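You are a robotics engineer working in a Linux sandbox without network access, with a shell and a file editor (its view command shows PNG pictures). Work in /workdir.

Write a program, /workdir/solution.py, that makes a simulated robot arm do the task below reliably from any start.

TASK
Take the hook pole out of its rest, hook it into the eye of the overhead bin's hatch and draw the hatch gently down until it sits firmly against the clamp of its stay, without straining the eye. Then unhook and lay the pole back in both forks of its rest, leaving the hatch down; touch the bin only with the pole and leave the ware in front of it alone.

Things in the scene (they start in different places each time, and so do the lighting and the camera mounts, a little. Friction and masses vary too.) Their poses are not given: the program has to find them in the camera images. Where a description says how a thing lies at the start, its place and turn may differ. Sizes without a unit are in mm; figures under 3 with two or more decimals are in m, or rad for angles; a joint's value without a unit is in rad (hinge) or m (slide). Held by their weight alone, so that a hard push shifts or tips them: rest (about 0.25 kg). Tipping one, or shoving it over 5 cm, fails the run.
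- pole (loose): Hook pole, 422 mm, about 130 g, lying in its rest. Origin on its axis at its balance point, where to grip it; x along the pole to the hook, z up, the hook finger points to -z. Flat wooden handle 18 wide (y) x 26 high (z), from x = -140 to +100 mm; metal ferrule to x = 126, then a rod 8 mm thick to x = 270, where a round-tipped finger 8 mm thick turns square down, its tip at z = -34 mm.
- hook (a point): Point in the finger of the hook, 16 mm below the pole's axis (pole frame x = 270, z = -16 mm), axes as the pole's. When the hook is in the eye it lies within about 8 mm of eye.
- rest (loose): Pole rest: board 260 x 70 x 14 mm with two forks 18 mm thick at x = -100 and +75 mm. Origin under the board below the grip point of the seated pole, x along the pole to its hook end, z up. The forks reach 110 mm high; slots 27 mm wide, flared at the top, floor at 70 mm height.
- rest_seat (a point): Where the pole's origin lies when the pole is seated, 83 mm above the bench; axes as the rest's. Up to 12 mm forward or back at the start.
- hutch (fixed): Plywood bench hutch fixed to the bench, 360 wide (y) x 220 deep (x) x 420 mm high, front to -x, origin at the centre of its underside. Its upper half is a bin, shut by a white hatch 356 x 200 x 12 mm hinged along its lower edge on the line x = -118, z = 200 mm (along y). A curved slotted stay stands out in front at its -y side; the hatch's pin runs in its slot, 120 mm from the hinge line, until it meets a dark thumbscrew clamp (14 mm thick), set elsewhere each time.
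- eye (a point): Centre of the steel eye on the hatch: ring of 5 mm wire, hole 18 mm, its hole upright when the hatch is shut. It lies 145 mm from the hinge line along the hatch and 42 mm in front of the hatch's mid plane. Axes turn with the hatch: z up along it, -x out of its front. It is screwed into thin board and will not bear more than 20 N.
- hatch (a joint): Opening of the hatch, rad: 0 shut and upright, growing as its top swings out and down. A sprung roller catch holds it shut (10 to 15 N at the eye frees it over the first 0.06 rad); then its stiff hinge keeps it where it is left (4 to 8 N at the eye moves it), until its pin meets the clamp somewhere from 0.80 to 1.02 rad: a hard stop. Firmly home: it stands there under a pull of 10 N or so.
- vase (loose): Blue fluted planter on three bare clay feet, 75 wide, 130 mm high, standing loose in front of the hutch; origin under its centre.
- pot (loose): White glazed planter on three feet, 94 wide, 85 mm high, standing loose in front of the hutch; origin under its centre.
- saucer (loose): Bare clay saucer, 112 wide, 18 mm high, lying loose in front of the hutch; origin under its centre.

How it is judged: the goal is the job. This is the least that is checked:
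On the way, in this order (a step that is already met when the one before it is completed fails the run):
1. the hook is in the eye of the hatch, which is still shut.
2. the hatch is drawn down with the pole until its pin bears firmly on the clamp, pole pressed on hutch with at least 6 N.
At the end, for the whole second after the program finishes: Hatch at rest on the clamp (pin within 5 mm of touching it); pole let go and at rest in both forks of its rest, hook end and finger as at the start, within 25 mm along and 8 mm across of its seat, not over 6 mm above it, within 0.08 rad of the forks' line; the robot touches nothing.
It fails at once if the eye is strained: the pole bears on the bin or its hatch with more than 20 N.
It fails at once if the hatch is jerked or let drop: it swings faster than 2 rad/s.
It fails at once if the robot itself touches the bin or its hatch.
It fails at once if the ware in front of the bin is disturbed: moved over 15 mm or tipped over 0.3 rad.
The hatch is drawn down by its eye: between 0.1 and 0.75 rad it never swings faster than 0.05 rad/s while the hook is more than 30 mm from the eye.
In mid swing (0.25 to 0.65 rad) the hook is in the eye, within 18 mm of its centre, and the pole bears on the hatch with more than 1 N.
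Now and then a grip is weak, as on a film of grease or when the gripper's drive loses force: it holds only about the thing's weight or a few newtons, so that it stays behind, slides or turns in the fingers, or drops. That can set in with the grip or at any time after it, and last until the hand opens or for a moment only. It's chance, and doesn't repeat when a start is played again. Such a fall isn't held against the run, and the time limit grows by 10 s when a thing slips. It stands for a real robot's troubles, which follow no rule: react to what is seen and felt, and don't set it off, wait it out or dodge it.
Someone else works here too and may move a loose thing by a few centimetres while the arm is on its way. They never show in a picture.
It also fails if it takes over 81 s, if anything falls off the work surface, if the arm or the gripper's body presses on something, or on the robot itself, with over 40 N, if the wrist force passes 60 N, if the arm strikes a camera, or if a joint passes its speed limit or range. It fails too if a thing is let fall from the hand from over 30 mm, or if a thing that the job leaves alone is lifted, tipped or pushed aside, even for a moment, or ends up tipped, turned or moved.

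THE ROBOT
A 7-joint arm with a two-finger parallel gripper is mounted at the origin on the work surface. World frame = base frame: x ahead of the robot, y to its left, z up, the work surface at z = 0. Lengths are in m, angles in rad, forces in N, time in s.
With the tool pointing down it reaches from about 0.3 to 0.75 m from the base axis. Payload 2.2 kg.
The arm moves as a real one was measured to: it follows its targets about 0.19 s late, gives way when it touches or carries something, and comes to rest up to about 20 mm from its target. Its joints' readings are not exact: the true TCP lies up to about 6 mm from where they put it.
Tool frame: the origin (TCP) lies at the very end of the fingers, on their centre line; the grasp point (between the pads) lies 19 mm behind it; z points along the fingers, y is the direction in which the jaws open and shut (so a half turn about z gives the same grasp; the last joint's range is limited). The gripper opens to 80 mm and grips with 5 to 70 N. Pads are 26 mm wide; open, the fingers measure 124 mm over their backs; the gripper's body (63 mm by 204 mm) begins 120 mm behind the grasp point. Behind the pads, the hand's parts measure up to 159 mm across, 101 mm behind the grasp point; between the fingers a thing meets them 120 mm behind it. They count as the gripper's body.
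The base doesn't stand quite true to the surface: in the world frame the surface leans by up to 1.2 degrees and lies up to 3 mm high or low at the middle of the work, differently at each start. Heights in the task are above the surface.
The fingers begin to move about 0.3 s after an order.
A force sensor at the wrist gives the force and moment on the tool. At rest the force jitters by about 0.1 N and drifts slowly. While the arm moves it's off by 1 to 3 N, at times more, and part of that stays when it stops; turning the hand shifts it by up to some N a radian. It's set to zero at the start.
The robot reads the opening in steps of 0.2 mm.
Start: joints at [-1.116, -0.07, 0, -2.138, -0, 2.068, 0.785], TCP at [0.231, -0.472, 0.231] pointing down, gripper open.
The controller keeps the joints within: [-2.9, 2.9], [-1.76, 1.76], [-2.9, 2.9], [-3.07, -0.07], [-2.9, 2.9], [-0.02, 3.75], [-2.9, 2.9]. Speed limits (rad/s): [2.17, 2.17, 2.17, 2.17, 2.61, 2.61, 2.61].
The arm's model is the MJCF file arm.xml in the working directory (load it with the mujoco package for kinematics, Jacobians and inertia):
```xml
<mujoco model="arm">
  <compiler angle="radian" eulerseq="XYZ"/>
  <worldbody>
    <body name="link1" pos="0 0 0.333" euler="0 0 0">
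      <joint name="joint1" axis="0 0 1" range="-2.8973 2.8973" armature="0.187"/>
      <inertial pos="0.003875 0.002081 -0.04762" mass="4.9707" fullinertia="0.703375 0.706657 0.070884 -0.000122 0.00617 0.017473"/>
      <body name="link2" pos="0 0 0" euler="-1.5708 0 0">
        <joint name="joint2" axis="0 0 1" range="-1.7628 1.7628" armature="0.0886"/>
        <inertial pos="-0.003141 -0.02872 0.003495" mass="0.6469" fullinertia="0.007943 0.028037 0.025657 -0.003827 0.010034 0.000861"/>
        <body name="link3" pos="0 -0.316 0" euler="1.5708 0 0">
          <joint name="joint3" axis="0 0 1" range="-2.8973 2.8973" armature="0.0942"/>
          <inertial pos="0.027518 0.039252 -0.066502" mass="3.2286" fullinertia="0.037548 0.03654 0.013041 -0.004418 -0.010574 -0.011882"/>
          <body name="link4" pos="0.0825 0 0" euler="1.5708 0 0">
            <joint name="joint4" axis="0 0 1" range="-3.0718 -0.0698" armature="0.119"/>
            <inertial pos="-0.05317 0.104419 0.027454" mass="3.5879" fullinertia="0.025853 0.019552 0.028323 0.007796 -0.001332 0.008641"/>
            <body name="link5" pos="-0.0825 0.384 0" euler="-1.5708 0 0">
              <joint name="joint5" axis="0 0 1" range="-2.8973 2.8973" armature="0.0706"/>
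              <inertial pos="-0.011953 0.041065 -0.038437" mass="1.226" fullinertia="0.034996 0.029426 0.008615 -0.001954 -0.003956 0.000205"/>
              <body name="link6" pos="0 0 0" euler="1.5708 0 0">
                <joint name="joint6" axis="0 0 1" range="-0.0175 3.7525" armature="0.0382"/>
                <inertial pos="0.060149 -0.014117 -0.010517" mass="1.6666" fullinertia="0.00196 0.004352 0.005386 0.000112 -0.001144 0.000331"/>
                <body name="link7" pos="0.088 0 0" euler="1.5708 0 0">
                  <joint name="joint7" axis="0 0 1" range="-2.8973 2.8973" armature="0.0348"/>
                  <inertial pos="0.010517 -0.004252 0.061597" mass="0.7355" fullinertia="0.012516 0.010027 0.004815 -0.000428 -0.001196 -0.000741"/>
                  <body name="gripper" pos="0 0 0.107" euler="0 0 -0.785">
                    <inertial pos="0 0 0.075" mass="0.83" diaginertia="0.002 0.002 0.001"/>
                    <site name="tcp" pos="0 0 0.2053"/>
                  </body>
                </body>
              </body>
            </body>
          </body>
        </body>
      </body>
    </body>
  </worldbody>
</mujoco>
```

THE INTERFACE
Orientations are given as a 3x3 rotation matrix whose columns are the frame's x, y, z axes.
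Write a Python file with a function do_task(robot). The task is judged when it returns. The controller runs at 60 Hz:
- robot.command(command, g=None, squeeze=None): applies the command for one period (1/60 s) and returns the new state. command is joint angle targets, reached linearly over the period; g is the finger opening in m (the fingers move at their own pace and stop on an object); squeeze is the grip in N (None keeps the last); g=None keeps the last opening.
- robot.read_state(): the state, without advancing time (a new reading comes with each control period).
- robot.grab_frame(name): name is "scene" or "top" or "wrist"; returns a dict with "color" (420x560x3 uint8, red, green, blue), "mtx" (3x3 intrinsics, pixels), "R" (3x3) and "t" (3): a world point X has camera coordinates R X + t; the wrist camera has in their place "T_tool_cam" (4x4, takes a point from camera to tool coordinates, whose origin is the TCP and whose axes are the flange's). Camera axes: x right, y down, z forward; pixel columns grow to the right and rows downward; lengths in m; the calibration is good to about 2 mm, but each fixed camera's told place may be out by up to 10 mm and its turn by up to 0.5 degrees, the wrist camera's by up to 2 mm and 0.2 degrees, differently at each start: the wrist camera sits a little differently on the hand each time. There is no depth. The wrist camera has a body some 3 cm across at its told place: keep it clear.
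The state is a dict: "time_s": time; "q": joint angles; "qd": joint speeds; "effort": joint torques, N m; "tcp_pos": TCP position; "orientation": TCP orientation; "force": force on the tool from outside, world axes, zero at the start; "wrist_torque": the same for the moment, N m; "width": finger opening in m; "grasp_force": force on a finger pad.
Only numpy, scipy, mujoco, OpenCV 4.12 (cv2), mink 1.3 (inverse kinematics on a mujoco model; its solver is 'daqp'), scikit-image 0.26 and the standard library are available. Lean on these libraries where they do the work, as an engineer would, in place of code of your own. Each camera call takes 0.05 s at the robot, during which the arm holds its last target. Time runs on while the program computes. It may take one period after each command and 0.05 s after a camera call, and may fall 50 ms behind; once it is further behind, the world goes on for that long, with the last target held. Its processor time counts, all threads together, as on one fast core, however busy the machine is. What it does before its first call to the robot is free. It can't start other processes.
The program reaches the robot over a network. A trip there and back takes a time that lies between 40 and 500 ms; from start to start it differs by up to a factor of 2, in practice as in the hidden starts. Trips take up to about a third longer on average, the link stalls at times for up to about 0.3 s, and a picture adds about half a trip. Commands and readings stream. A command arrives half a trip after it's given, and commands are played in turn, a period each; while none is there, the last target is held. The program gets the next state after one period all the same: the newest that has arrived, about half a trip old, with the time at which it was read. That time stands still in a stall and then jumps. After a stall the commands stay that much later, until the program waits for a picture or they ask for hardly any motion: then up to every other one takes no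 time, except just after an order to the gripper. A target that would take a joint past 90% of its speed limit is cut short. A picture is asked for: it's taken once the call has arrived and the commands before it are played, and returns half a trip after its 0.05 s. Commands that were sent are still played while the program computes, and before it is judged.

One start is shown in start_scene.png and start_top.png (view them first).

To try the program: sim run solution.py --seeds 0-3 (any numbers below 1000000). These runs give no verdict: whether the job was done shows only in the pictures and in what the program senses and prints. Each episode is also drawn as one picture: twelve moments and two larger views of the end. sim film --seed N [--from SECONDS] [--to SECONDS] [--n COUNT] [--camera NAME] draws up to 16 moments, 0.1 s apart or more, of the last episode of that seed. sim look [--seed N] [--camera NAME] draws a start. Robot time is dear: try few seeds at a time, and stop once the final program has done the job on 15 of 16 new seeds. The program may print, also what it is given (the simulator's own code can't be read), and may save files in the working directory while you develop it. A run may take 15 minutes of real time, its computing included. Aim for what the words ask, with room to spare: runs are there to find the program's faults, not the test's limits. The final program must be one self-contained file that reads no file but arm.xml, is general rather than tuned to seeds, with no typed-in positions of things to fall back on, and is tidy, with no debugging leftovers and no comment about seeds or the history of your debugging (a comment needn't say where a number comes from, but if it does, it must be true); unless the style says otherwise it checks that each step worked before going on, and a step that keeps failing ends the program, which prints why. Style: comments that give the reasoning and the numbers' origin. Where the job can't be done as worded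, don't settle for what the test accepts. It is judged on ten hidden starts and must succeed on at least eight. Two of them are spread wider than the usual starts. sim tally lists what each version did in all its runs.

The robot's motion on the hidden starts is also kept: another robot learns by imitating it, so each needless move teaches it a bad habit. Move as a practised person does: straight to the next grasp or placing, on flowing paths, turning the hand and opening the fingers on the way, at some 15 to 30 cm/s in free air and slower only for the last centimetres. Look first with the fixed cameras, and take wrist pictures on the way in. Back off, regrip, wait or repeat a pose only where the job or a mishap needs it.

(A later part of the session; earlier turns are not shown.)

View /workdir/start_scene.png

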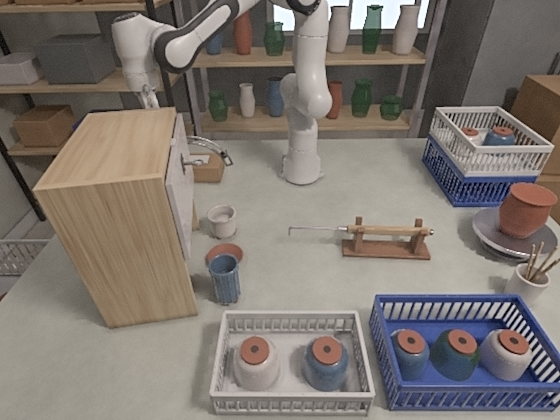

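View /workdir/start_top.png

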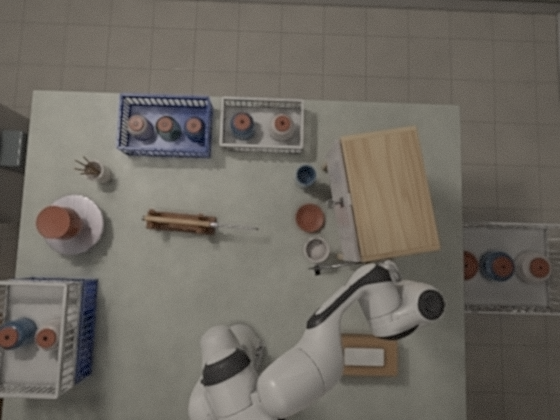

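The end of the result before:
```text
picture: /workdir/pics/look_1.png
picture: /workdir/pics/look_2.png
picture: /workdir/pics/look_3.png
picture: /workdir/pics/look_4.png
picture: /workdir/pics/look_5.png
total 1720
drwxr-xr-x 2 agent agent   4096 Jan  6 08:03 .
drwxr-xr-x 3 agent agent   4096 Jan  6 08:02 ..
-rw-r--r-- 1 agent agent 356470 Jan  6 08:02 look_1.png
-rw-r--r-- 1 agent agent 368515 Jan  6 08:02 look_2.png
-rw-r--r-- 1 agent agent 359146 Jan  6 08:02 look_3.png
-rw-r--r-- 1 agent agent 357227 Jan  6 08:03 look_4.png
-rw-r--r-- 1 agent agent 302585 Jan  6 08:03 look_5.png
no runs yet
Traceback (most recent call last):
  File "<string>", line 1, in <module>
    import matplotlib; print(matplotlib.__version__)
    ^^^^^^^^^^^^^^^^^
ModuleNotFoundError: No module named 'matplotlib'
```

```bash
cd /workdir; for s in 0 1 2 3; do sim look --seed $s --camera top; done; python -c "
import cv2,numpy as np
a=[cv2.imread(f'pics/look_{i}.png') for i in (1,2,3,4,6,7,8,9)]
print([x.shape for x in a])
cv2.imwrite('m.png',np.vstack([np.hstack([a[i],a[i+4]]) for i in range(4)]))"
```

View /workdir/m.png

View /workdir/pics/look_5.png

```text
picture: /workdir/pics/look_6.png
picture: /workdir/pics/look_7.png
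picture: /workdir/pics/look_8.png
picture: /workdir/pics/look_9.png
[(420, 560, 3), (420, 560, 3), (420, 560, 3), (420, 560, 3), (420, 560, 3), (420, 560, 3), (420, 560, 3), (420, 560, 3)]
```

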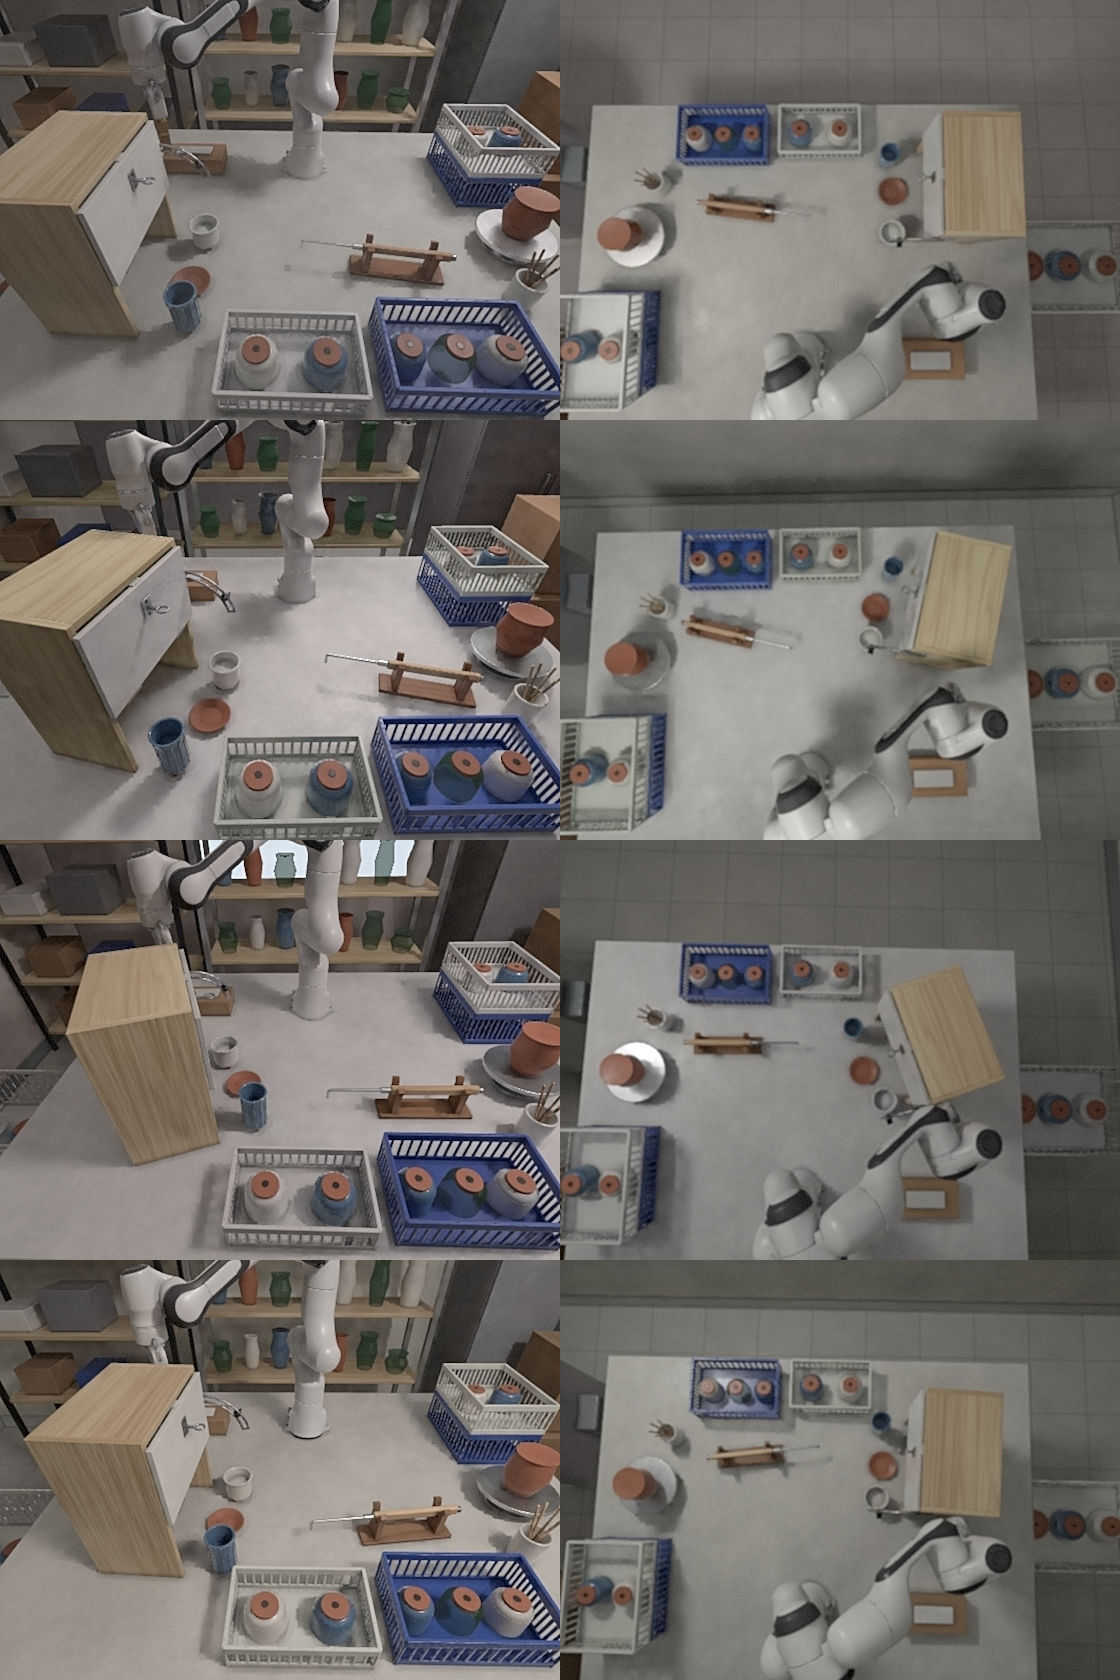

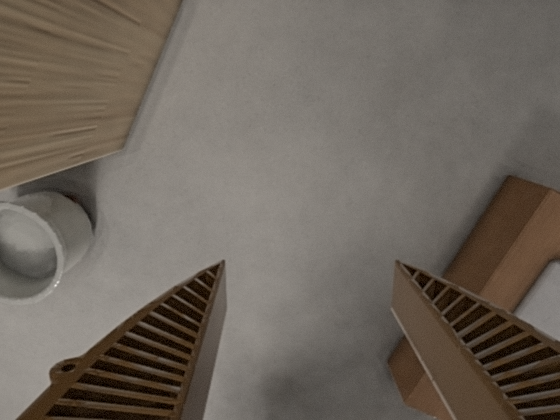

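```bash
cd /workdir; mkdir -p dev data; cat > dev/cap.py <<'E'
import pickle,time,os,numpy as np
def do_task(robot):
    s=robot.read_state()
    d={'s':s}
    ts=[s['time_s']]
    for n in ('scene','top','wrist'):
        d[n]=robot.grab_frame(n); ts.append(robot.read_state()['time_s'])
    k=len([f for f in os.listdir('/workdir/data') if f.startswith('cap')])
    fn='/workdir/data/cap_%d.pkl'%(time.time()*1000)
    pickle.dump(d,open(fn,'wb'))
    print(fn,np.round(ts,3))
    if k<1:
        np.set_printoptions(precision=4,suppress=True)
        print(s)
        for n in ('scene','top','wrist'): print({a:b for a,b in d[n].items() if a!='color'})
E
time sim run dev/cap.py --seeds 0-11; ls data pics
```

```text
seed 0: ran (1.8 s)
  peaks (forces smoothed over 0.04 s; joint_speed as a share of its limit): {'wrist_N': 0.06, 'joint_speed': 0.0}
  printed:
    /workdir/data/cap_1799222601822.pkl [0.    0.133 0.267 0.458]
seed 1: ran (1.65 s)
  peaks (forces smoothed over 0.04 s; joint_speed as a share of its limit): {'wrist_N': 0.05, 'joint_speed': 0.0}
  printed:
    /workdir/data/cap_1799222601798.pkl [0.    0.1   0.208 0.333]
seed 2: ran (1.82 s)
  peaks (forces smoothed over 0.04 s; joint_speed as a share of its limit): {'wrist_N': 0.09, 'joint_speed': 0.0}
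  printed:
    /workdir/data/cap_1799222601841.pkl [0.    0.225 0.358 0.492]
seed 3: ran (1.81 s)
  peaks (forces smoothed over 0.04 s; joint_speed as a share of its limit): {'wrist_N': 0.1, 'joint_speed': 0.0}
  printed:
    /workdir/data/cap_1799222601797.pkl [0.    0.125 0.3   0.475]
    {'time_s': 0.0, 'q': array([-1.1159, -0.0683,  0.    , -2.1425,  0.    ,  2.0678,  0.785 ]), 'qd': array([-0.    ,  0.0001, -0.0006, -0.0014, -0.0002, -0.0007, -0.0002]), 'effort': array([ -0.5636, -28.5545,  -0.6658,  23.3647,   0.5532,   2.6386,
             0.099 ]), 'tcp_pos': array([ 0.2297, -0.4697,  0.228 ]), 'orientation': array([[ 0.4393, -0.8983, -0.0028],
           [-0.8983, -0.4393,  0.0058],
           [-0.0065, -0.    , -1.    ]]), 'force': array([0., 0., 0.]), 'wrist_torque': array([-0.0022, -0.003 , -0.0046]), 'grasp_force': 0.0, 'width': 0.080562}
    {'mtx': array([[335.5037,   0.    , 276.0806],
           [  0.    , 335.5037, 209.9286],
           [  0.    ,   0.    ,   1.    ]]), 'R': array([[-0.0216,  0.9998, -0.0021],
           [ 0.6515,  0.0125, -0.7585],
           [-0.7583, -0.0177, -0.6516]]), 't': array([ 0.1267, -0.18  ,  1.3909])}
    {'mtx': array([[394.0994,   0.    , 275.0123],
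           [  0.    , 394.0994, 209.1488],
           [  0.    ,   0.    ,   1.    ]]), 'R': array([[ 0.0236, -0.9997, -0.009 ],
           [-0.992 , -0.0223, -0.1246],
           [ 0.1244,  0.0118, -0.9922]]), 't': array([-0.1052,  0.4982,  1.4856])}
    {'mtx': array([[417.2018,   0.    , 273.7162],
           [  0.    , 417.2018, 222.4156],
           [  0.    ,   0.    ,   1.    ]]), 'T_tool_cam': array([[ 0.0005, -0.9595, -0.2817,  0.0836],
           [ 1.    , -0.    ,  0.0018, -0.0164],
           [-0.0018, -0.2817,  0.9595, -0.1852],
           [ 0.    ,  0.    ,  0.    ,  1.    ]])}
seed 4: ran (1.65 s)
  peaks (forces smoothed over 0.04 s; joint_speed as a share of its limit): {'wrist_N': 0.05, 'joint_speed': 0.0}
  printed:
    /workdir/data/cap_1799222605444.pkl [0.    0.092 0.208 0.333]
seed 5: ran (1.97 s)
  peaks (forces smoothed over 0.04 s; joint_speed as a share of its limit): {'wrist_N': 0.06, 'joint_speed': 0.0}
  printed:
    /workdir/data/cap_1799222605263.pkl [0.    0.108 0.483 0.633]
seed 6: ran (1.7 s)
  peaks (forces smoothed over 0.04 s; joint_speed as a share of its limit): {'wrist_N': 0.05, 'joint_speed': 0.0}
  printed:
    /workdir/data/cap_1799222605204.pkl [0.    0.092 0.258 0.375]
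seed 7: ran (1.83 s)
  peaks (forces smoothed over 0.04 s; joint_speed as a share of its limit): {'wrist_N': 0.05, 'joint_speed': 0.0}
  printed:
    /workdir/data/cap_1799222605237.pkl [0.    0.125 0.325 0.475]
seed 8: ran (1.83 s)
  peaks (forces smoothed over 0.04 s; joint_speed as a share of its limit): {'wrist_N': 0.06, 'joint_speed': 0.0}
  printed:
    /workdir/data/cap_1799222608873.pkl [0.    0.142 0.308 0.5  ]
seed 9: ran (1.66 s)
  peaks (forces smoothed over 0.04 s; joint_speed as a share of its limit): {'wrist_N': 0.05, 'joint_speed': 0.0}
  printed:
    /workdir/data/cap_1799222608540.pkl [0.    0.1   0.208 0.342]
seed 10: ran (1.68 s)
  peaks (forces smoothed over 0.04 s; joint_speed as a share of its limit): {'wrist_N': 0.07, 'joint_speed': 0.0}
  printed:
    /workdir/data/cap_1799222608665.pkl [0.    0.108 0.225 0.35 ]
seed 11: ran (1.65 s)
  peaks (forces smoothed over 0.04 s; joint_speed as a share of its limit): {'wrist_N': 0.06, 'joint_speed': 0.0}
  printed:
    /workdir/data/cap_1799222609500.pkl [0.    0.092 0.217 0.325]
12 run
data:
cap_1799222601797.pkl
cap_1799222601798.pkl
cap_1799222601822.pkl
cap_1799222601841.pkl
cap_1799222605204.pkl
cap_1799222605237.pkl
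cap_1799222605263.pkl
cap_1799222605444.pkl
cap_1799222608540.pkl
cap_1799222608665.pkl
cap_1799222608873.pkl
cap_1799222609500.pkl

pics:
look_1.png
look_2.png
look_3.png
look_4.png
look_5.png
look_6.png
look_7.png
look_8.png
look_9.png

real	0m10.620s
user	0m0.026s
sys	0m0.008s
```

```bash
cd /workdir/data; i=0; for f in 1822 1798 1841 1797 5444 5263 5204 5237 8873 8540 8665 9500; do mv cap_*$f.pkl c$i.pkl; i=$((i+1)); done; cd ..; python -c "
import cv2,numpy as np,pickle
np.set_printoptions(precision=3,suppress=True)
D=[pickle.load(open(f'data/c{i}.pkl','rb')) for i in range(12)]
for d in D:
  print([(-d[n]['R'].T@d[n]['t'],round(d[n]['mtx'][0,0])) for n in ('scene','top')], d['wrist']['T_tool_cam'][:3,3],d['wrist']['T_tool_cam'][:3,2],d['wrist']['mtx'][0,0])
cv2.imwrite('m.png',np.vstack([np.hstack([D[i]['scene']['color'],D[i]['top']['color'],D[i+4]['scene']['color'],D[i+4]['top']['color']]) for i in range(4,8)])[...,::-1])
cv2.imwrite('m2.png',np.hstack([cv2.resize(D[0]['scene']['color'][90:350,0:280],None,fx=4,fy=4,interpolation=cv2.INTER_CUBIC),cv2.resize(D[0]['top']['color'][40:300,290:500],None,fx=4,fy=4,interpolation=cv2.INTER_CUBIC)])[...,::-1])
"
```

View /workdir/m.png

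View /workdir/m2.png

```text
[(array([ 1.172, -0.099,  0.778]), 336), (array([ 0.338, -0.13 ,  1.516]), 394)] [ 0.084 -0.016 -0.185] [-0.282  0.002  0.96 ] 417.2017623972986
[(array([ 1.188, -0.11 ,  0.722]), 336), (array([ 0.34 , -0.1  ,  1.534]), 394)] [ 0.084 -0.016 -0.185] [-0.282  0.002  0.96 ] 417.2017623972986
[(array([ 1.187, -0.091,  0.759]), 336), (array([ 0.324, -0.108,  1.54 ]), 394)] [ 0.084 -0.016 -0.185] [-0.282  0.002  0.96 ] 417.2017623972986
[(array([ 1.175, -0.1  ,  0.77 ]), 336), (array([ 0.312, -0.112,  1.535]), 394)] [ 0.084 -0.016 -0.185] [-0.282  0.002  0.96 ] 417.2017623972986
[(array([ 1.196, -0.069,  0.756]), 336), (array([ 0.335, -0.11 ,  1.538]), 394)] [ 0.084 -0.016 -0.185] [-0.282  0.002  0.96 ] 417.2017623972986
[(array([ 1.18 , -0.113,  0.758]), 336), (array([ 0.327, -0.117,  1.521]), 394)] [ 0.084 -0.016 -0.185] [-0.282  0.002  0.96 ] 417.2017623972986
[(array([ 1.185, -0.095,  0.76 ]), 336), (array([ 0.374, -0.121,  1.531]), 394)] [ 0.084 -0.016 -0.185] [-0.282  0.002  0.96 ] 417.2017623972986
[(array([ 1.158, -0.116,  0.741]), 336), (array([ 0.296, -0.137,  1.515]), 394)] [ 0.084 -0.016 -0.185] [-0.282  0.002  0.96 ] 417.2017623972986
[(array([ 1.212, -0.087,  0.728]), 336), (array([ 0.359, -0.094,  1.531]), 394)] [ 0.084 -0.016 -0.185] [-0.282  0.002  0.96 ] 417.2017623972986
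[(array([ 1.186, -0.076,  0.736]), 336), (array([ 0.351, -0.09 ,  1.539]), 394)] [ 0.084 -0.016 -0.185] [-0.282  0.002  0.96 ] 417.2017623972986
[(array([ 1.185, -0.087,  0.751]), 336), (array([ 0.375, -0.126,  1.545]), 394)] [ 0.084 -0.016 -0.185] [-0.282  0.002  0.96 ] 417.2017623972986
[(array([ 1.159, -0.068,  0.76 ]), 336), (array([ 0.31 , -0.101,  1.539]), 394)] [ 0.084 -0.016 -0.185] [-0.282  0.002  0.96 ] 417.2017623972986
```

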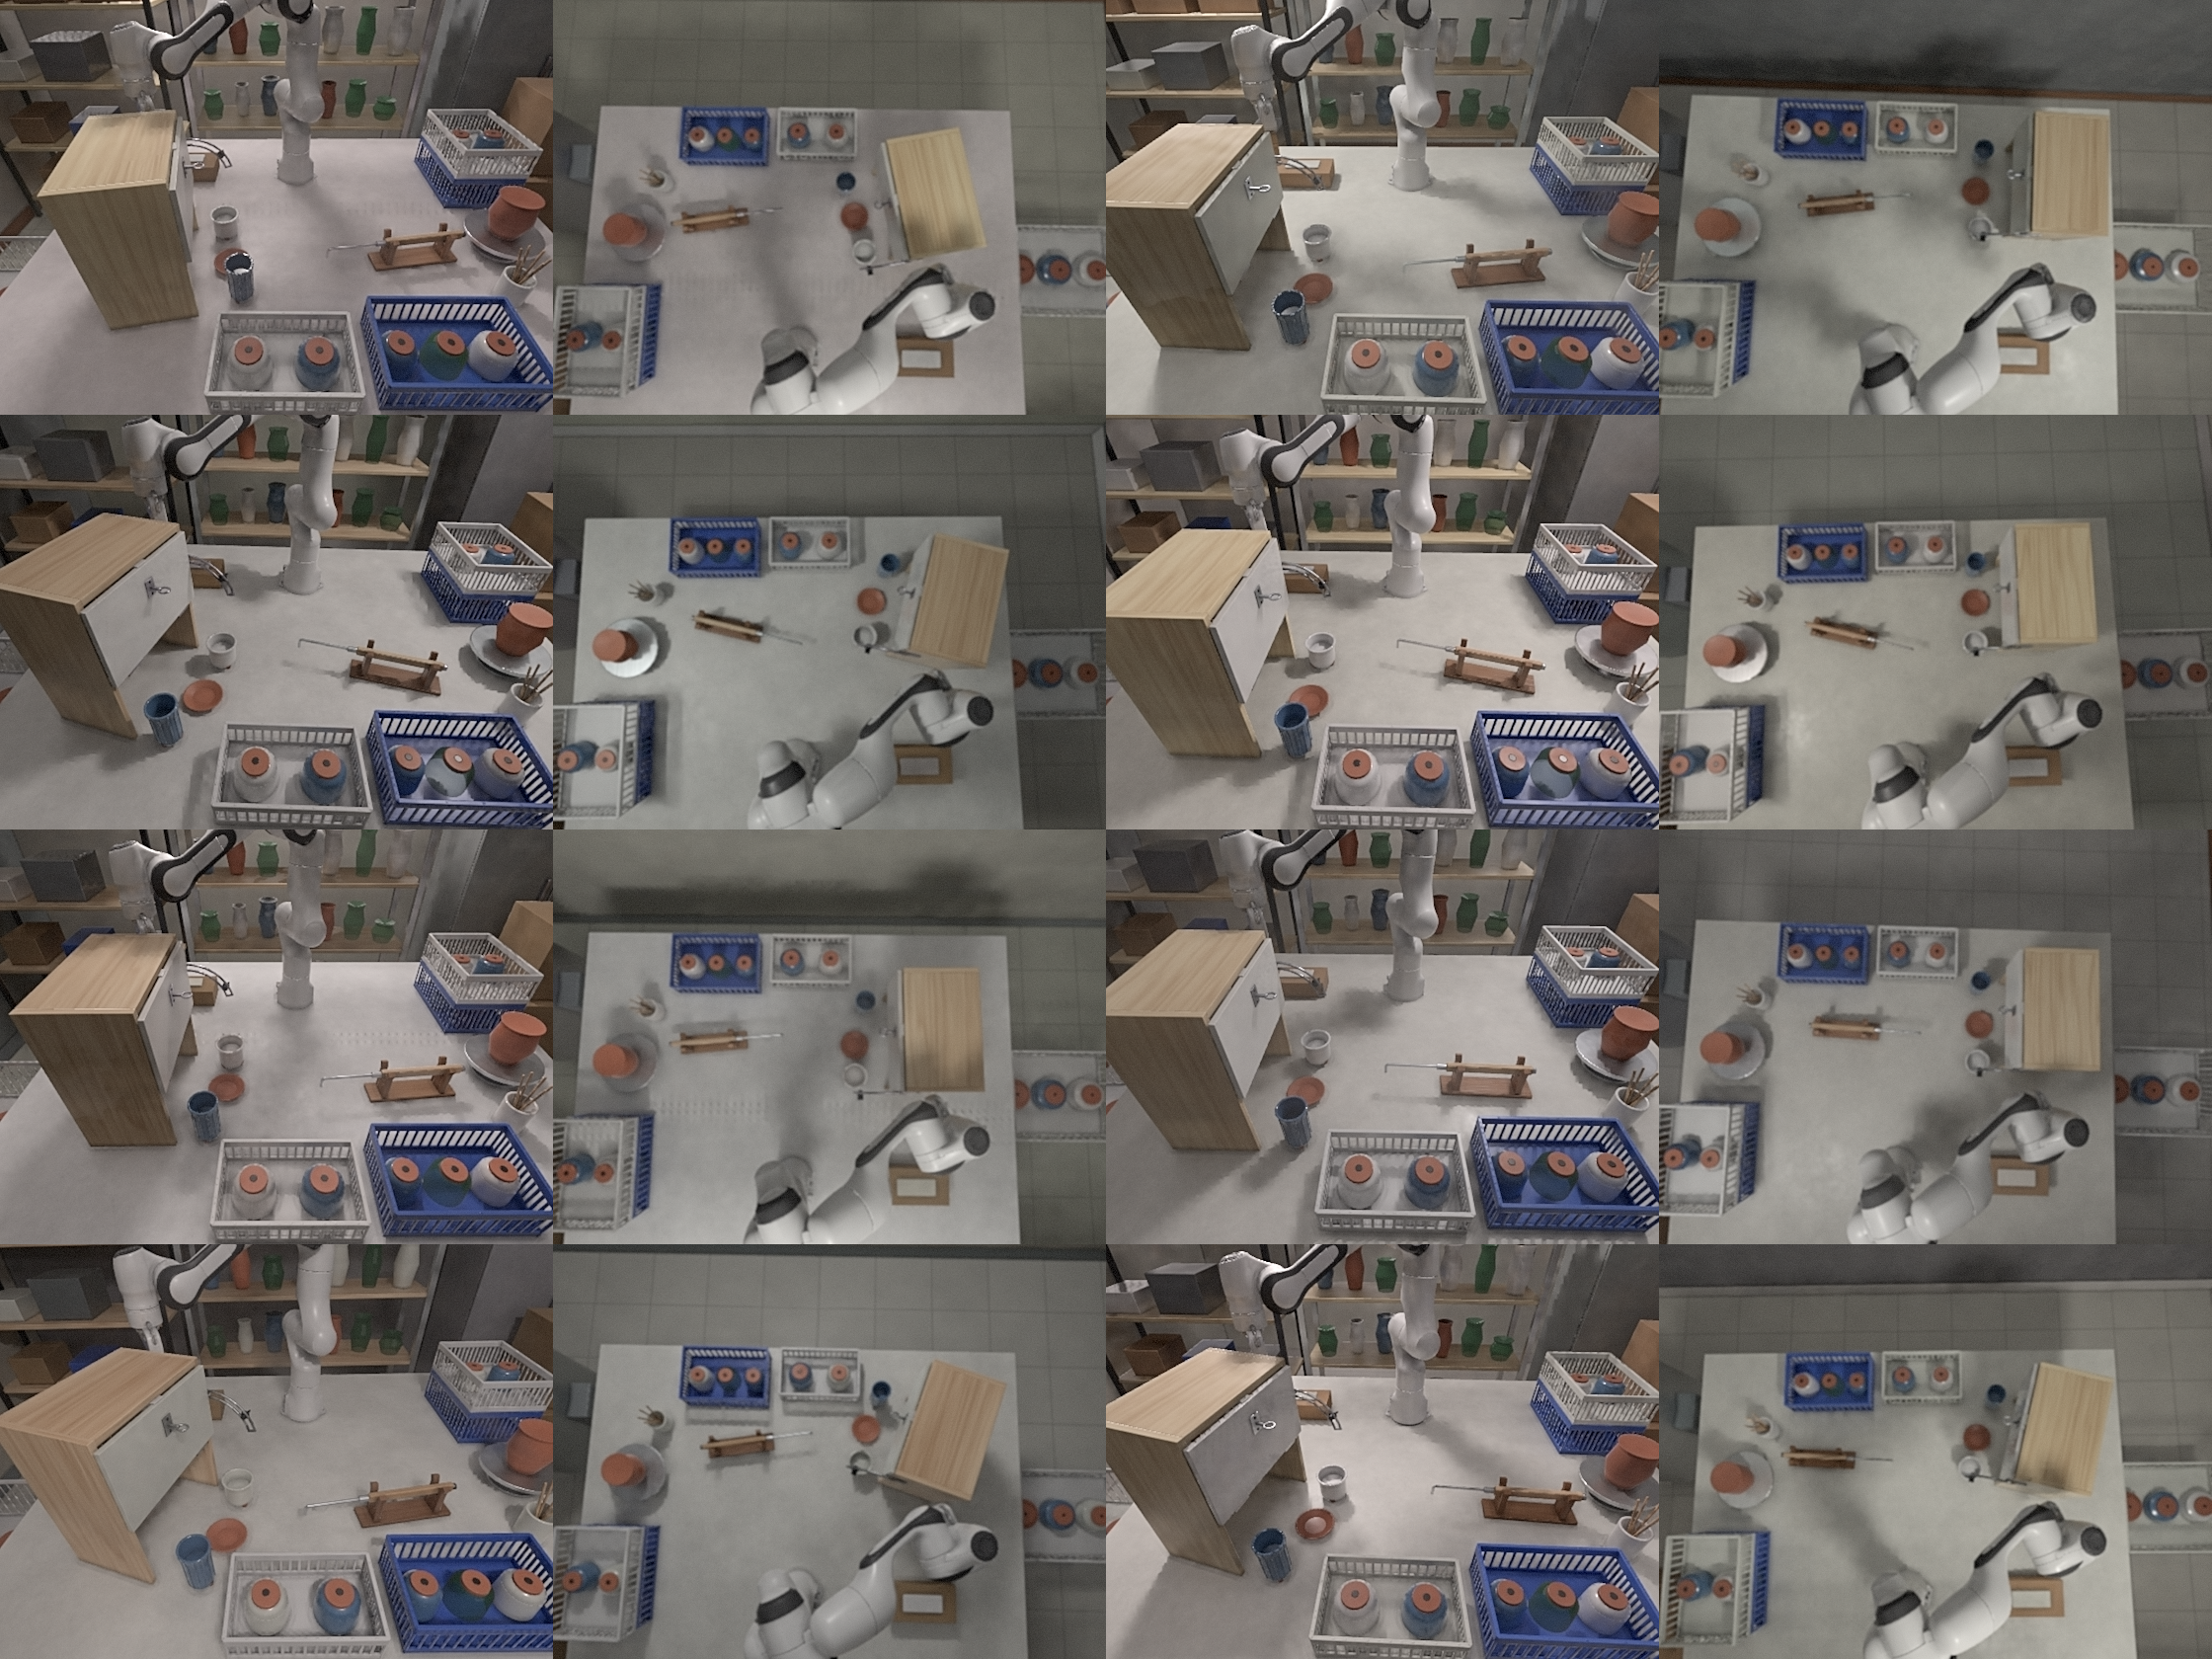

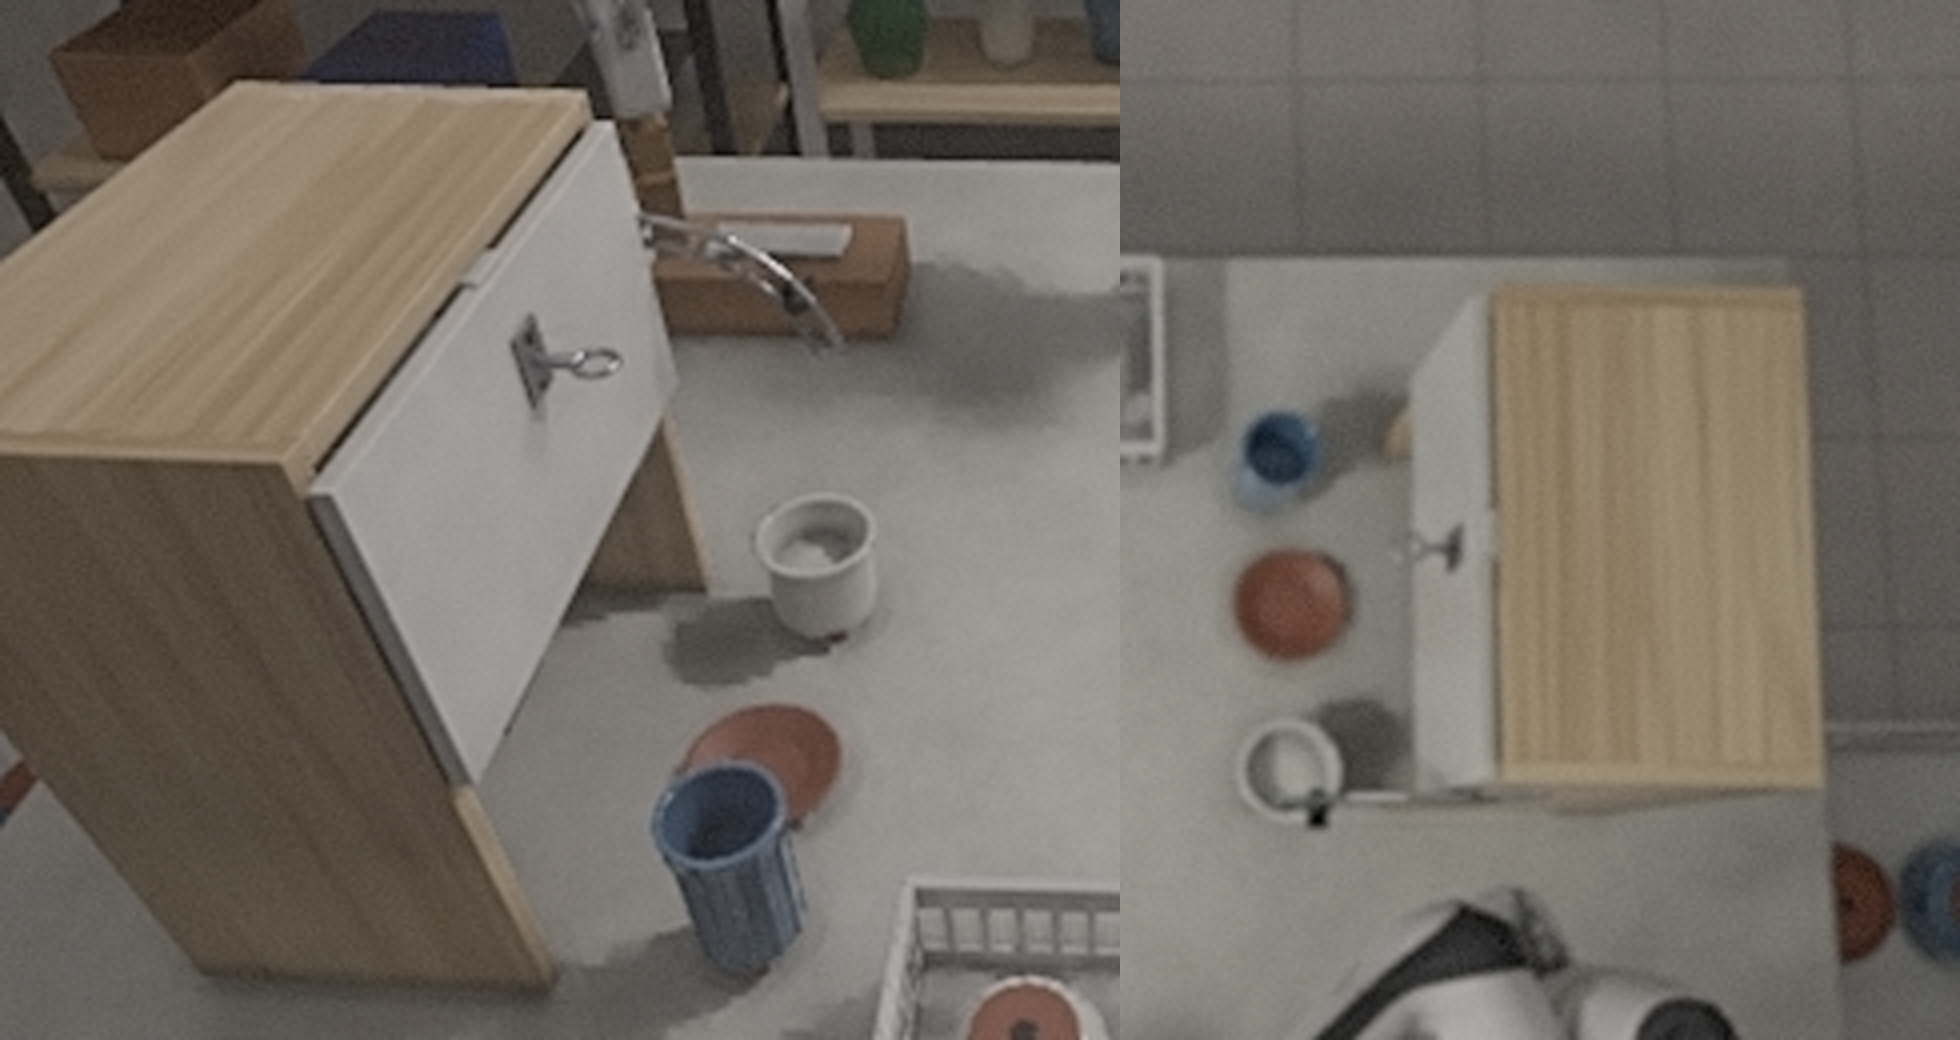

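```bash
cd /workdir; python -c "
import cv2,numpy as np,pickle
D=[pickle.load(open(f'data/c{i}.pkl','rb')) for i in range(12)]
def z(a): return cv2.resize(a,None,fx=5,fy=5,interpolation=cv2.INTER_CUBIC)
cv2.imwrite('m.png',np.vstack([np.hstack([z(D[i]['scene']['color'][205:295,290:490]),z(D[i]['top']['color'][170:260,100:280])]) for i in (0,1,6,9)])[...,::-1])
def ch(a):
  a=cv2.GaussianBlur(a.astype(np.float32),(0,0),.7); return np.clip(128+500*(a[...,0]-a[...,2])/(a.sum(2)+20),0,255)
def c2(a):
  a=cv2.GaussianBlur(a.astype(np.float32),(0,0),.7); return np.clip(128+800*(a[...,0]-a[...,1])/(a.sum(2)+20),0,255)
cv2.imwrite('m2.png',np.vstack([np.hstack([ch(D[i]['scene']['color']),ch(D[i]['top']['color']),c2(D[i]['top']['color'])]) for i in (2,4,9)]).astype(np.uint8))
"
```

View /workdir/m.png

View /workdir/m2.png

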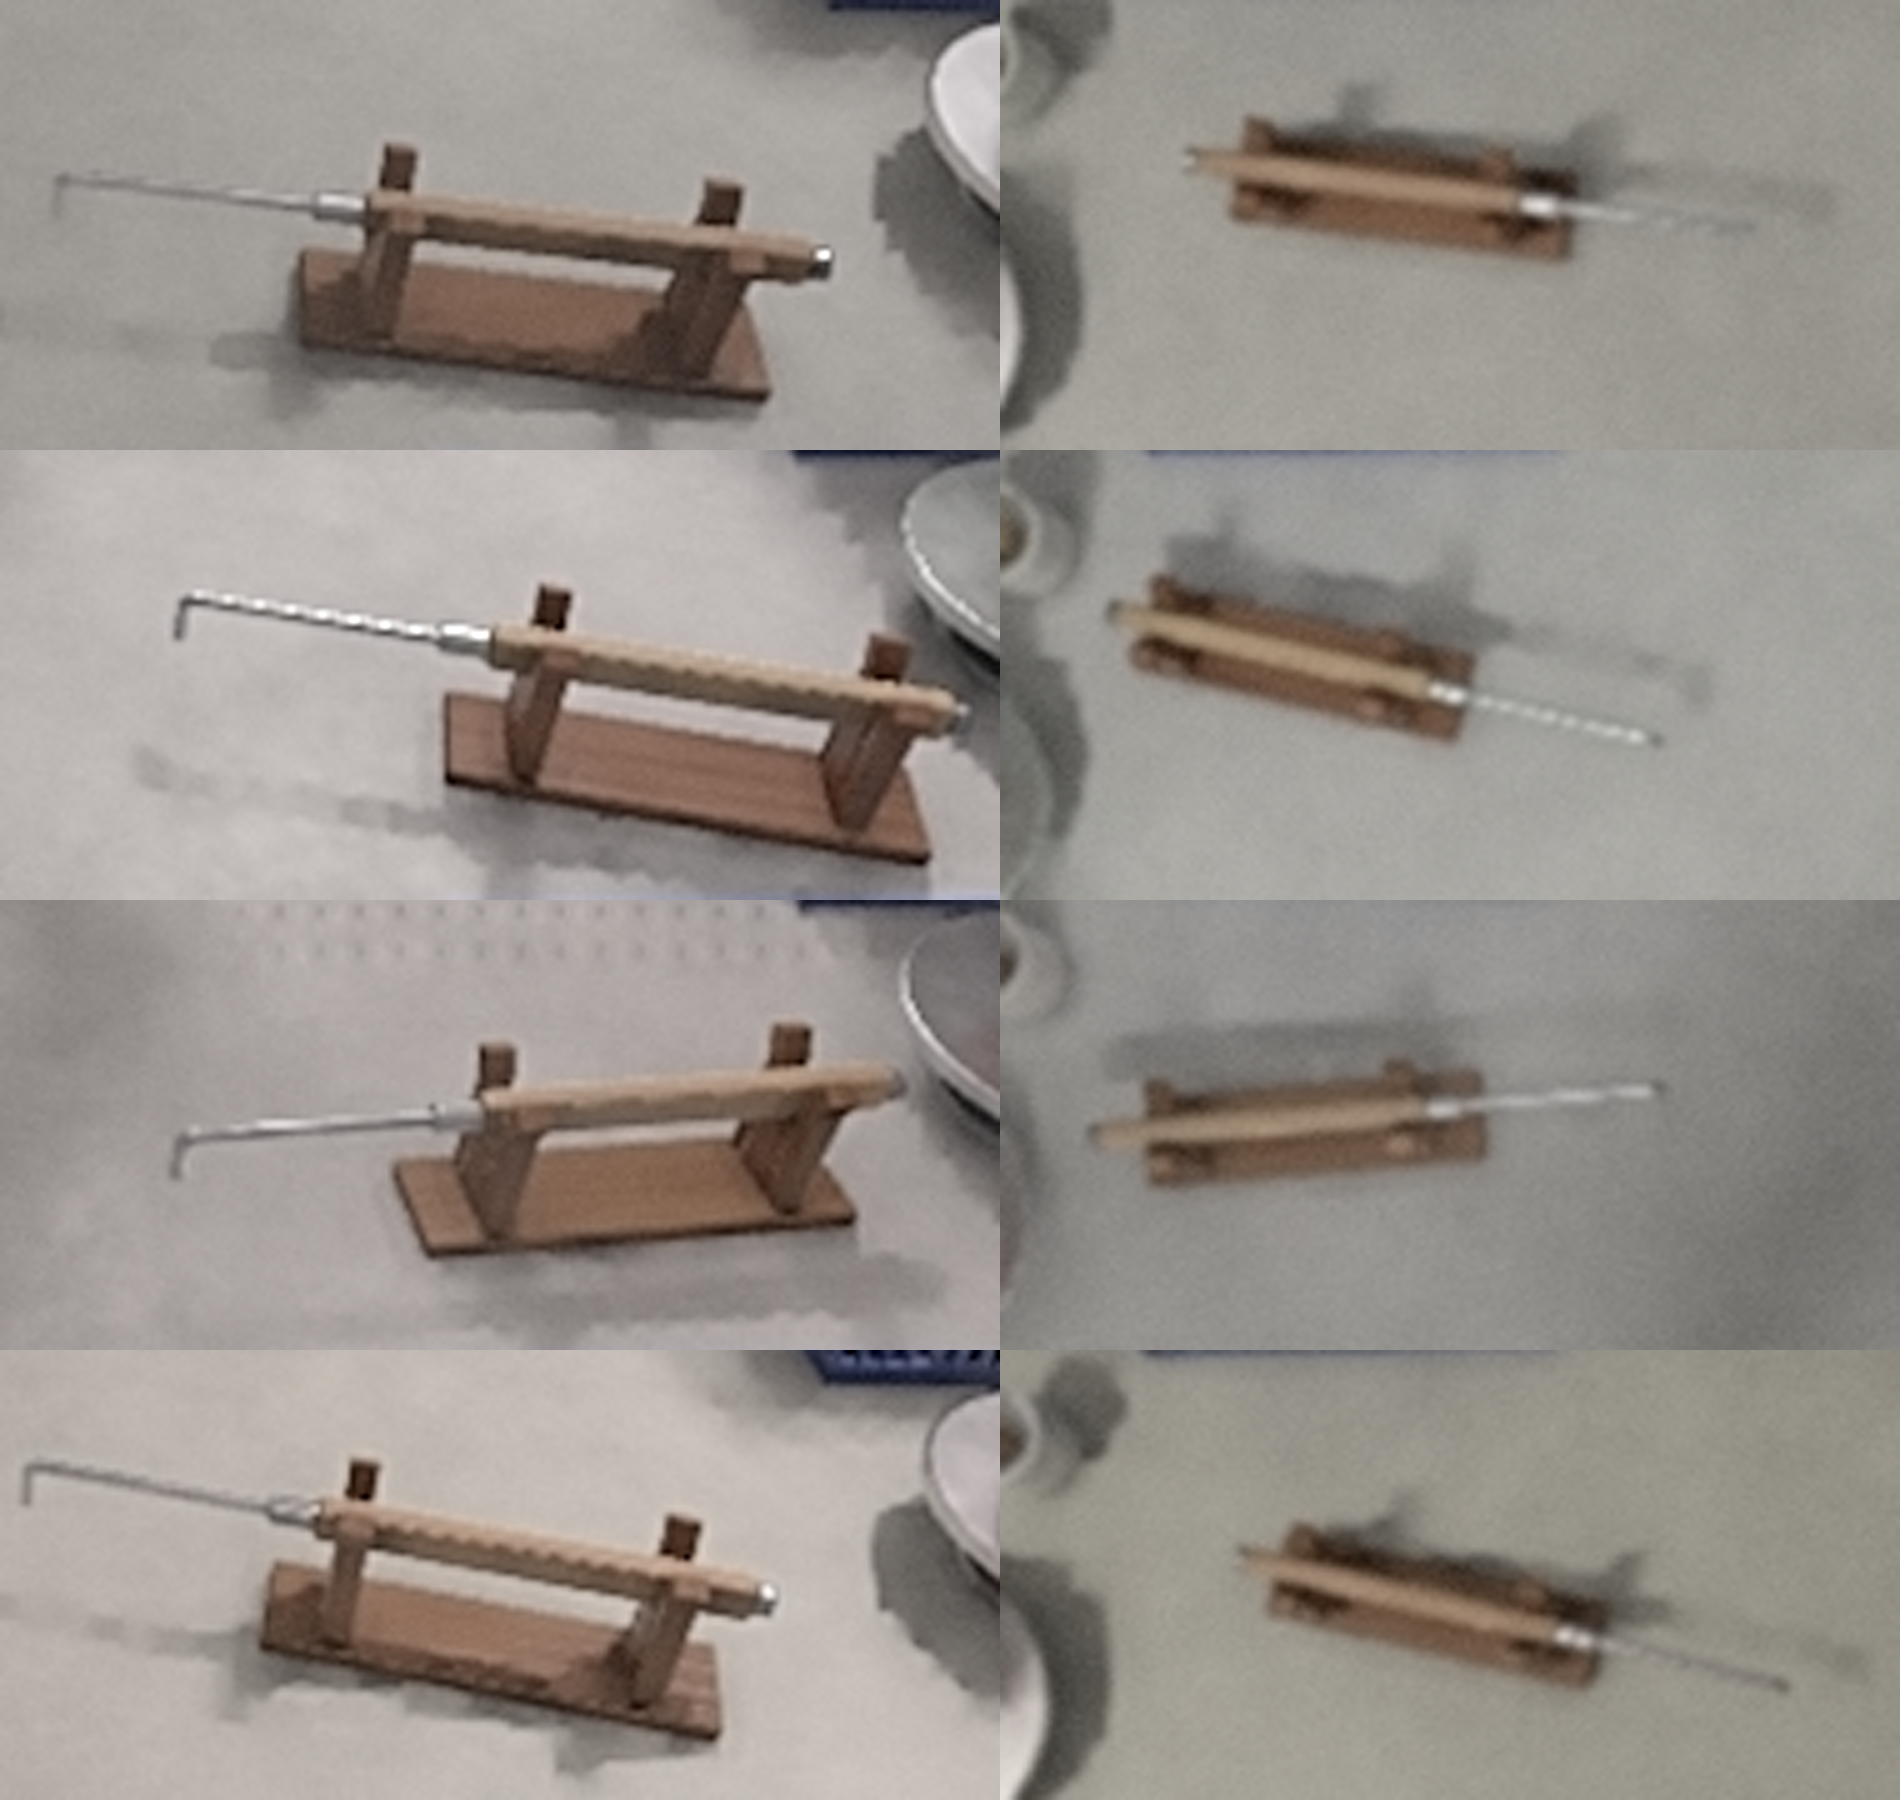

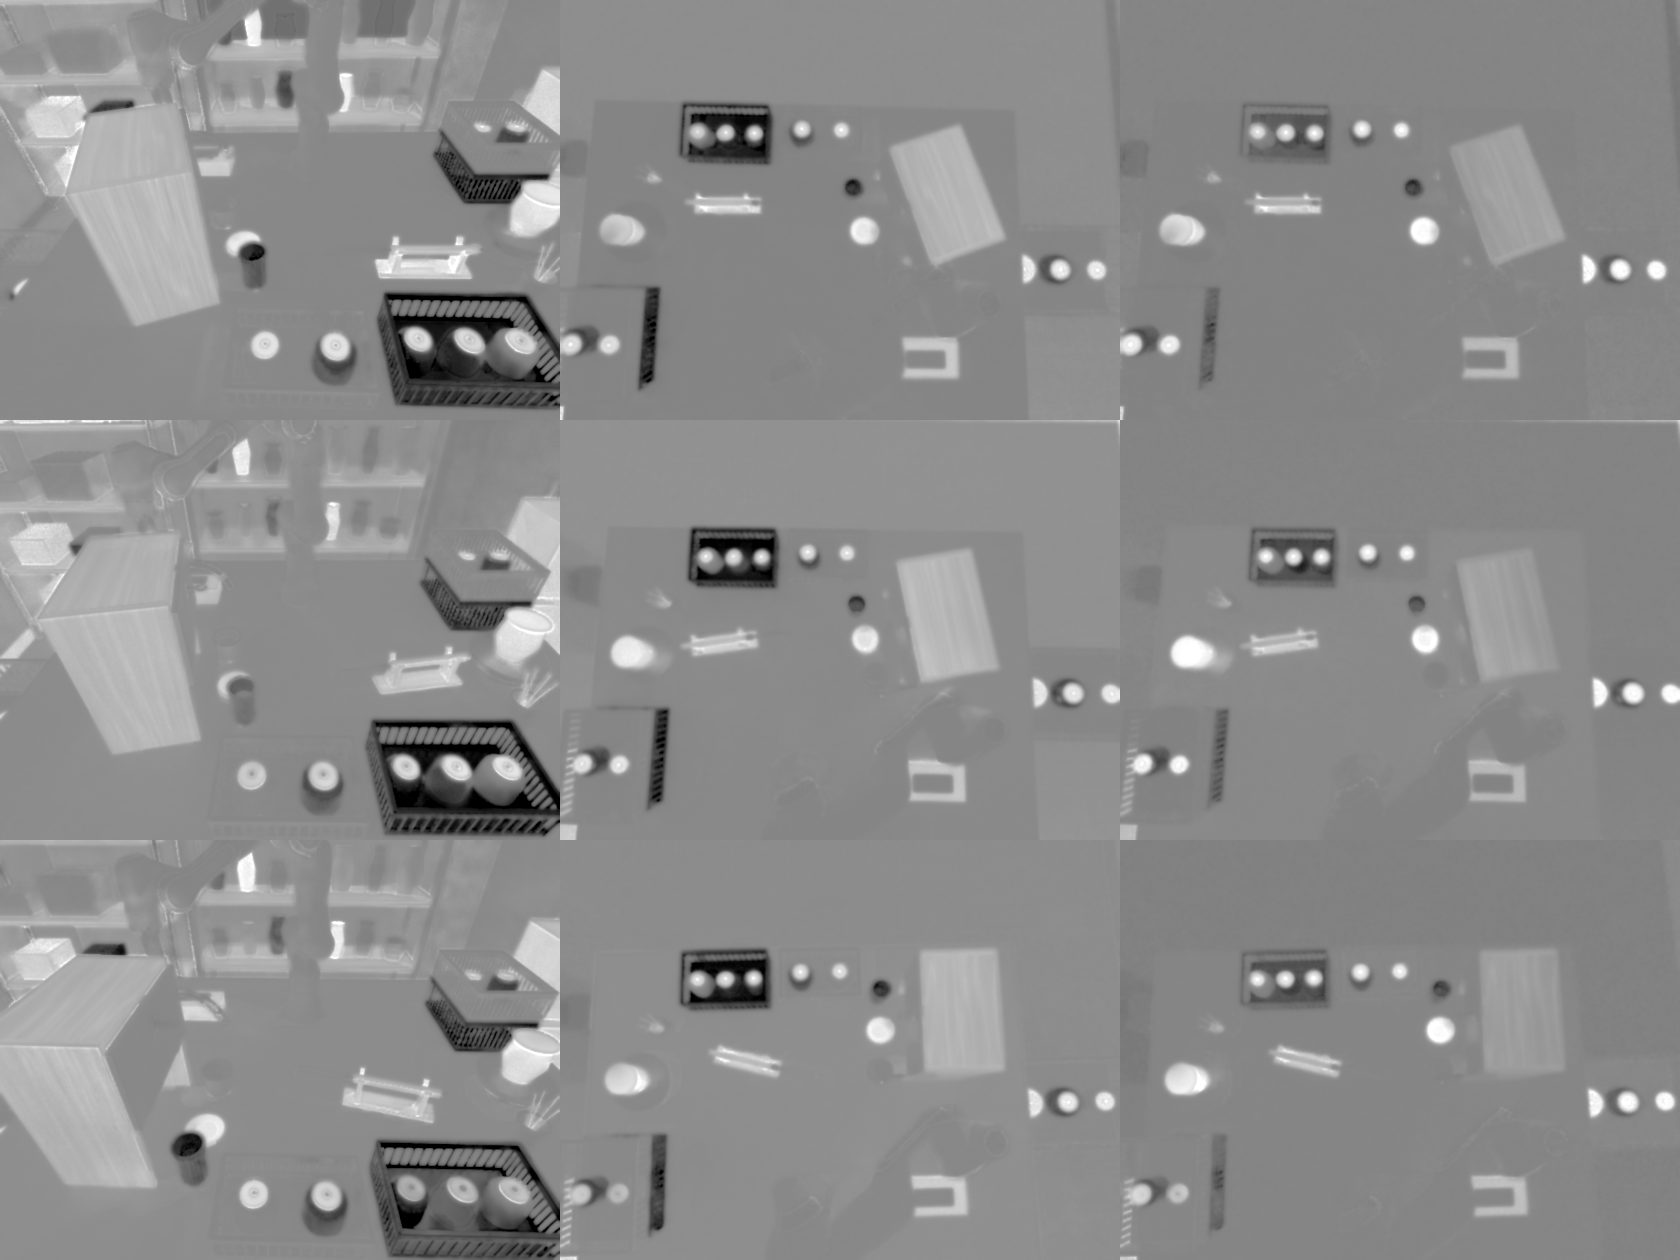

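```bash
cd /workdir; cat > dev/coarse.py <<'E'
import cv2,numpy as np,pickle
def proj(f,X):
    p=(X@f['R'].T+f['t'])@f['mtx'].T
    return p[...,:2]/p[...,2:]
def back(f,uv,z):
    d=np.c_[uv,np.ones(len(uv))]@np.linalg.inv(f['mtx']).T@f['R']; c=-f['R'].T@f['t']
    return c+d*((z-c[2])/d[:,2])[:,None]
def coarse(f):
    a=cv2.GaussianBlur(f['color'].astype(np.float32),(0,0),.8)
    w=(a[...,0]-a[...,2])/(a.sum(2)+20); w-=np.median(w[150:300,150:350])
    n,lab,st,_=cv2.connectedComponentsWithStats((w>0.045).astype(np.uint8))
    out={}
    for name,z,L,W in (('hutch',.42,.36,.22),('rest',.014,.29,.08)):
        best=None
        for i in range(1,n):
            if st[i,4]<200: continue
            P=back(f,np.argwhere(lab==i)[:,::-1].astype(float),z)[:,:2].astype(np.float32)
            c,s,an=cv2.minAreaRect(P); an=np.radians(an)
            if s[0]<s[1]: s=s[::-1]; an+=np.pi/2
            e=abs(s[0]/L-1)+abs(s[1]/W-1)
            if best is None or e<best[0]: best=(e,c,s,an)
        e,c,s,an=best
        if name=='hutch': an+=np.pi/2
        out[name]=np.array([*c,an%np.pi-np.pi,*s,e])
    return out
if __name__=='__main__':
    np.set_printoptions(precision=3,suppress=True)
    for i in range(12):
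        d=pickle.load(open(f'data/c{i}.pkl','rb')); o=coarse(d['top']); h=o['hutch']
        print(i,h,o['rest'],h[:2]-.16*np.array([np.cos(h[2]),np.sin(h[2])]),h[:2]-.63*np.array([np.cos(h[2]),np.sin(h[2])]))
    f=d['scene']; g=d['top']
E
python dev/coarse.py
```

```text
0 [ 0.575 -0.541 -1.598  0.368  0.228  0.06 ] [ 0.54   0.261 -1.691  0.29   0.083  0.043] [ 0.579 -0.381] [0.592 0.089]
1 [ 0.546 -0.441 -1.821  0.399  0.269  0.33 ] [ 0.525  0.361 -1.813  0.282  0.079  0.042] [ 0.586 -0.286] [0.703 0.169]
2 [ 0.53  -0.437 -1.233  0.37   0.23   0.074] [ 0.551  0.318 -1.555  0.293  0.083  0.05 ] [ 0.477 -0.287] [0.321 0.157]
3 [ 0.508 -0.459 -1.626  0.373  0.23   0.082] [ 0.55   0.255 -1.441  0.285  0.087  0.112] [ 0.517 -0.299] [0.543 0.17 ]
4 [ 0.522 -0.414 -1.384  0.361  0.226  0.028] [ 0.473  0.355 -1.413  0.295  0.088  0.115] [ 0.493 -0.257] [0.405 0.205]
5 [ 0.514 -0.504 -1.839  0.381  0.228  0.095] [ 0.503  0.262 -1.82   0.269  0.074  0.148] [ 0.556 -0.35 ] [0.681 0.104]
6 [ 0.515 -0.459 -1.556  0.36   0.229  0.043] [ 0.5    0.33  -1.472  0.293  0.084  0.054] [ 0.512 -0.299] [0.505 0.171]
7 [ 0.526 -0.445 -1.903  0.402  0.255  0.274] [ 0.542  0.253 -1.415  0.282  0.088  0.126] [ 0.578 -0.293] [0.731 0.151]
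8 [ 0.584 -0.525 -1.61   0.371  0.228  0.066] [ 0.528  0.235 -1.424  0.278  0.085  0.105] [ 0.59  -0.365] [0.609 0.105]
9 [ 0.593 -0.473 -1.586  0.369  0.227  0.058] [ 0.506  0.243 -1.813  0.279  0.077  0.073] [ 0.595 -0.313] [0.603 0.157]
10 [ 0.555 -0.499 -1.565  0.364  0.225  0.035] [ 0.521  0.22  -1.61   0.266  0.081  0.095] [ 0.554 -0.339] [0.551 0.131]
11 [ 0.528 -0.485 -1.82   0.362  0.224  0.026] [ 0.493  0.351 -1.62   0.285  0.084  0.07 ] [ 0.567 -0.33 ] [0.683 0.126]
```

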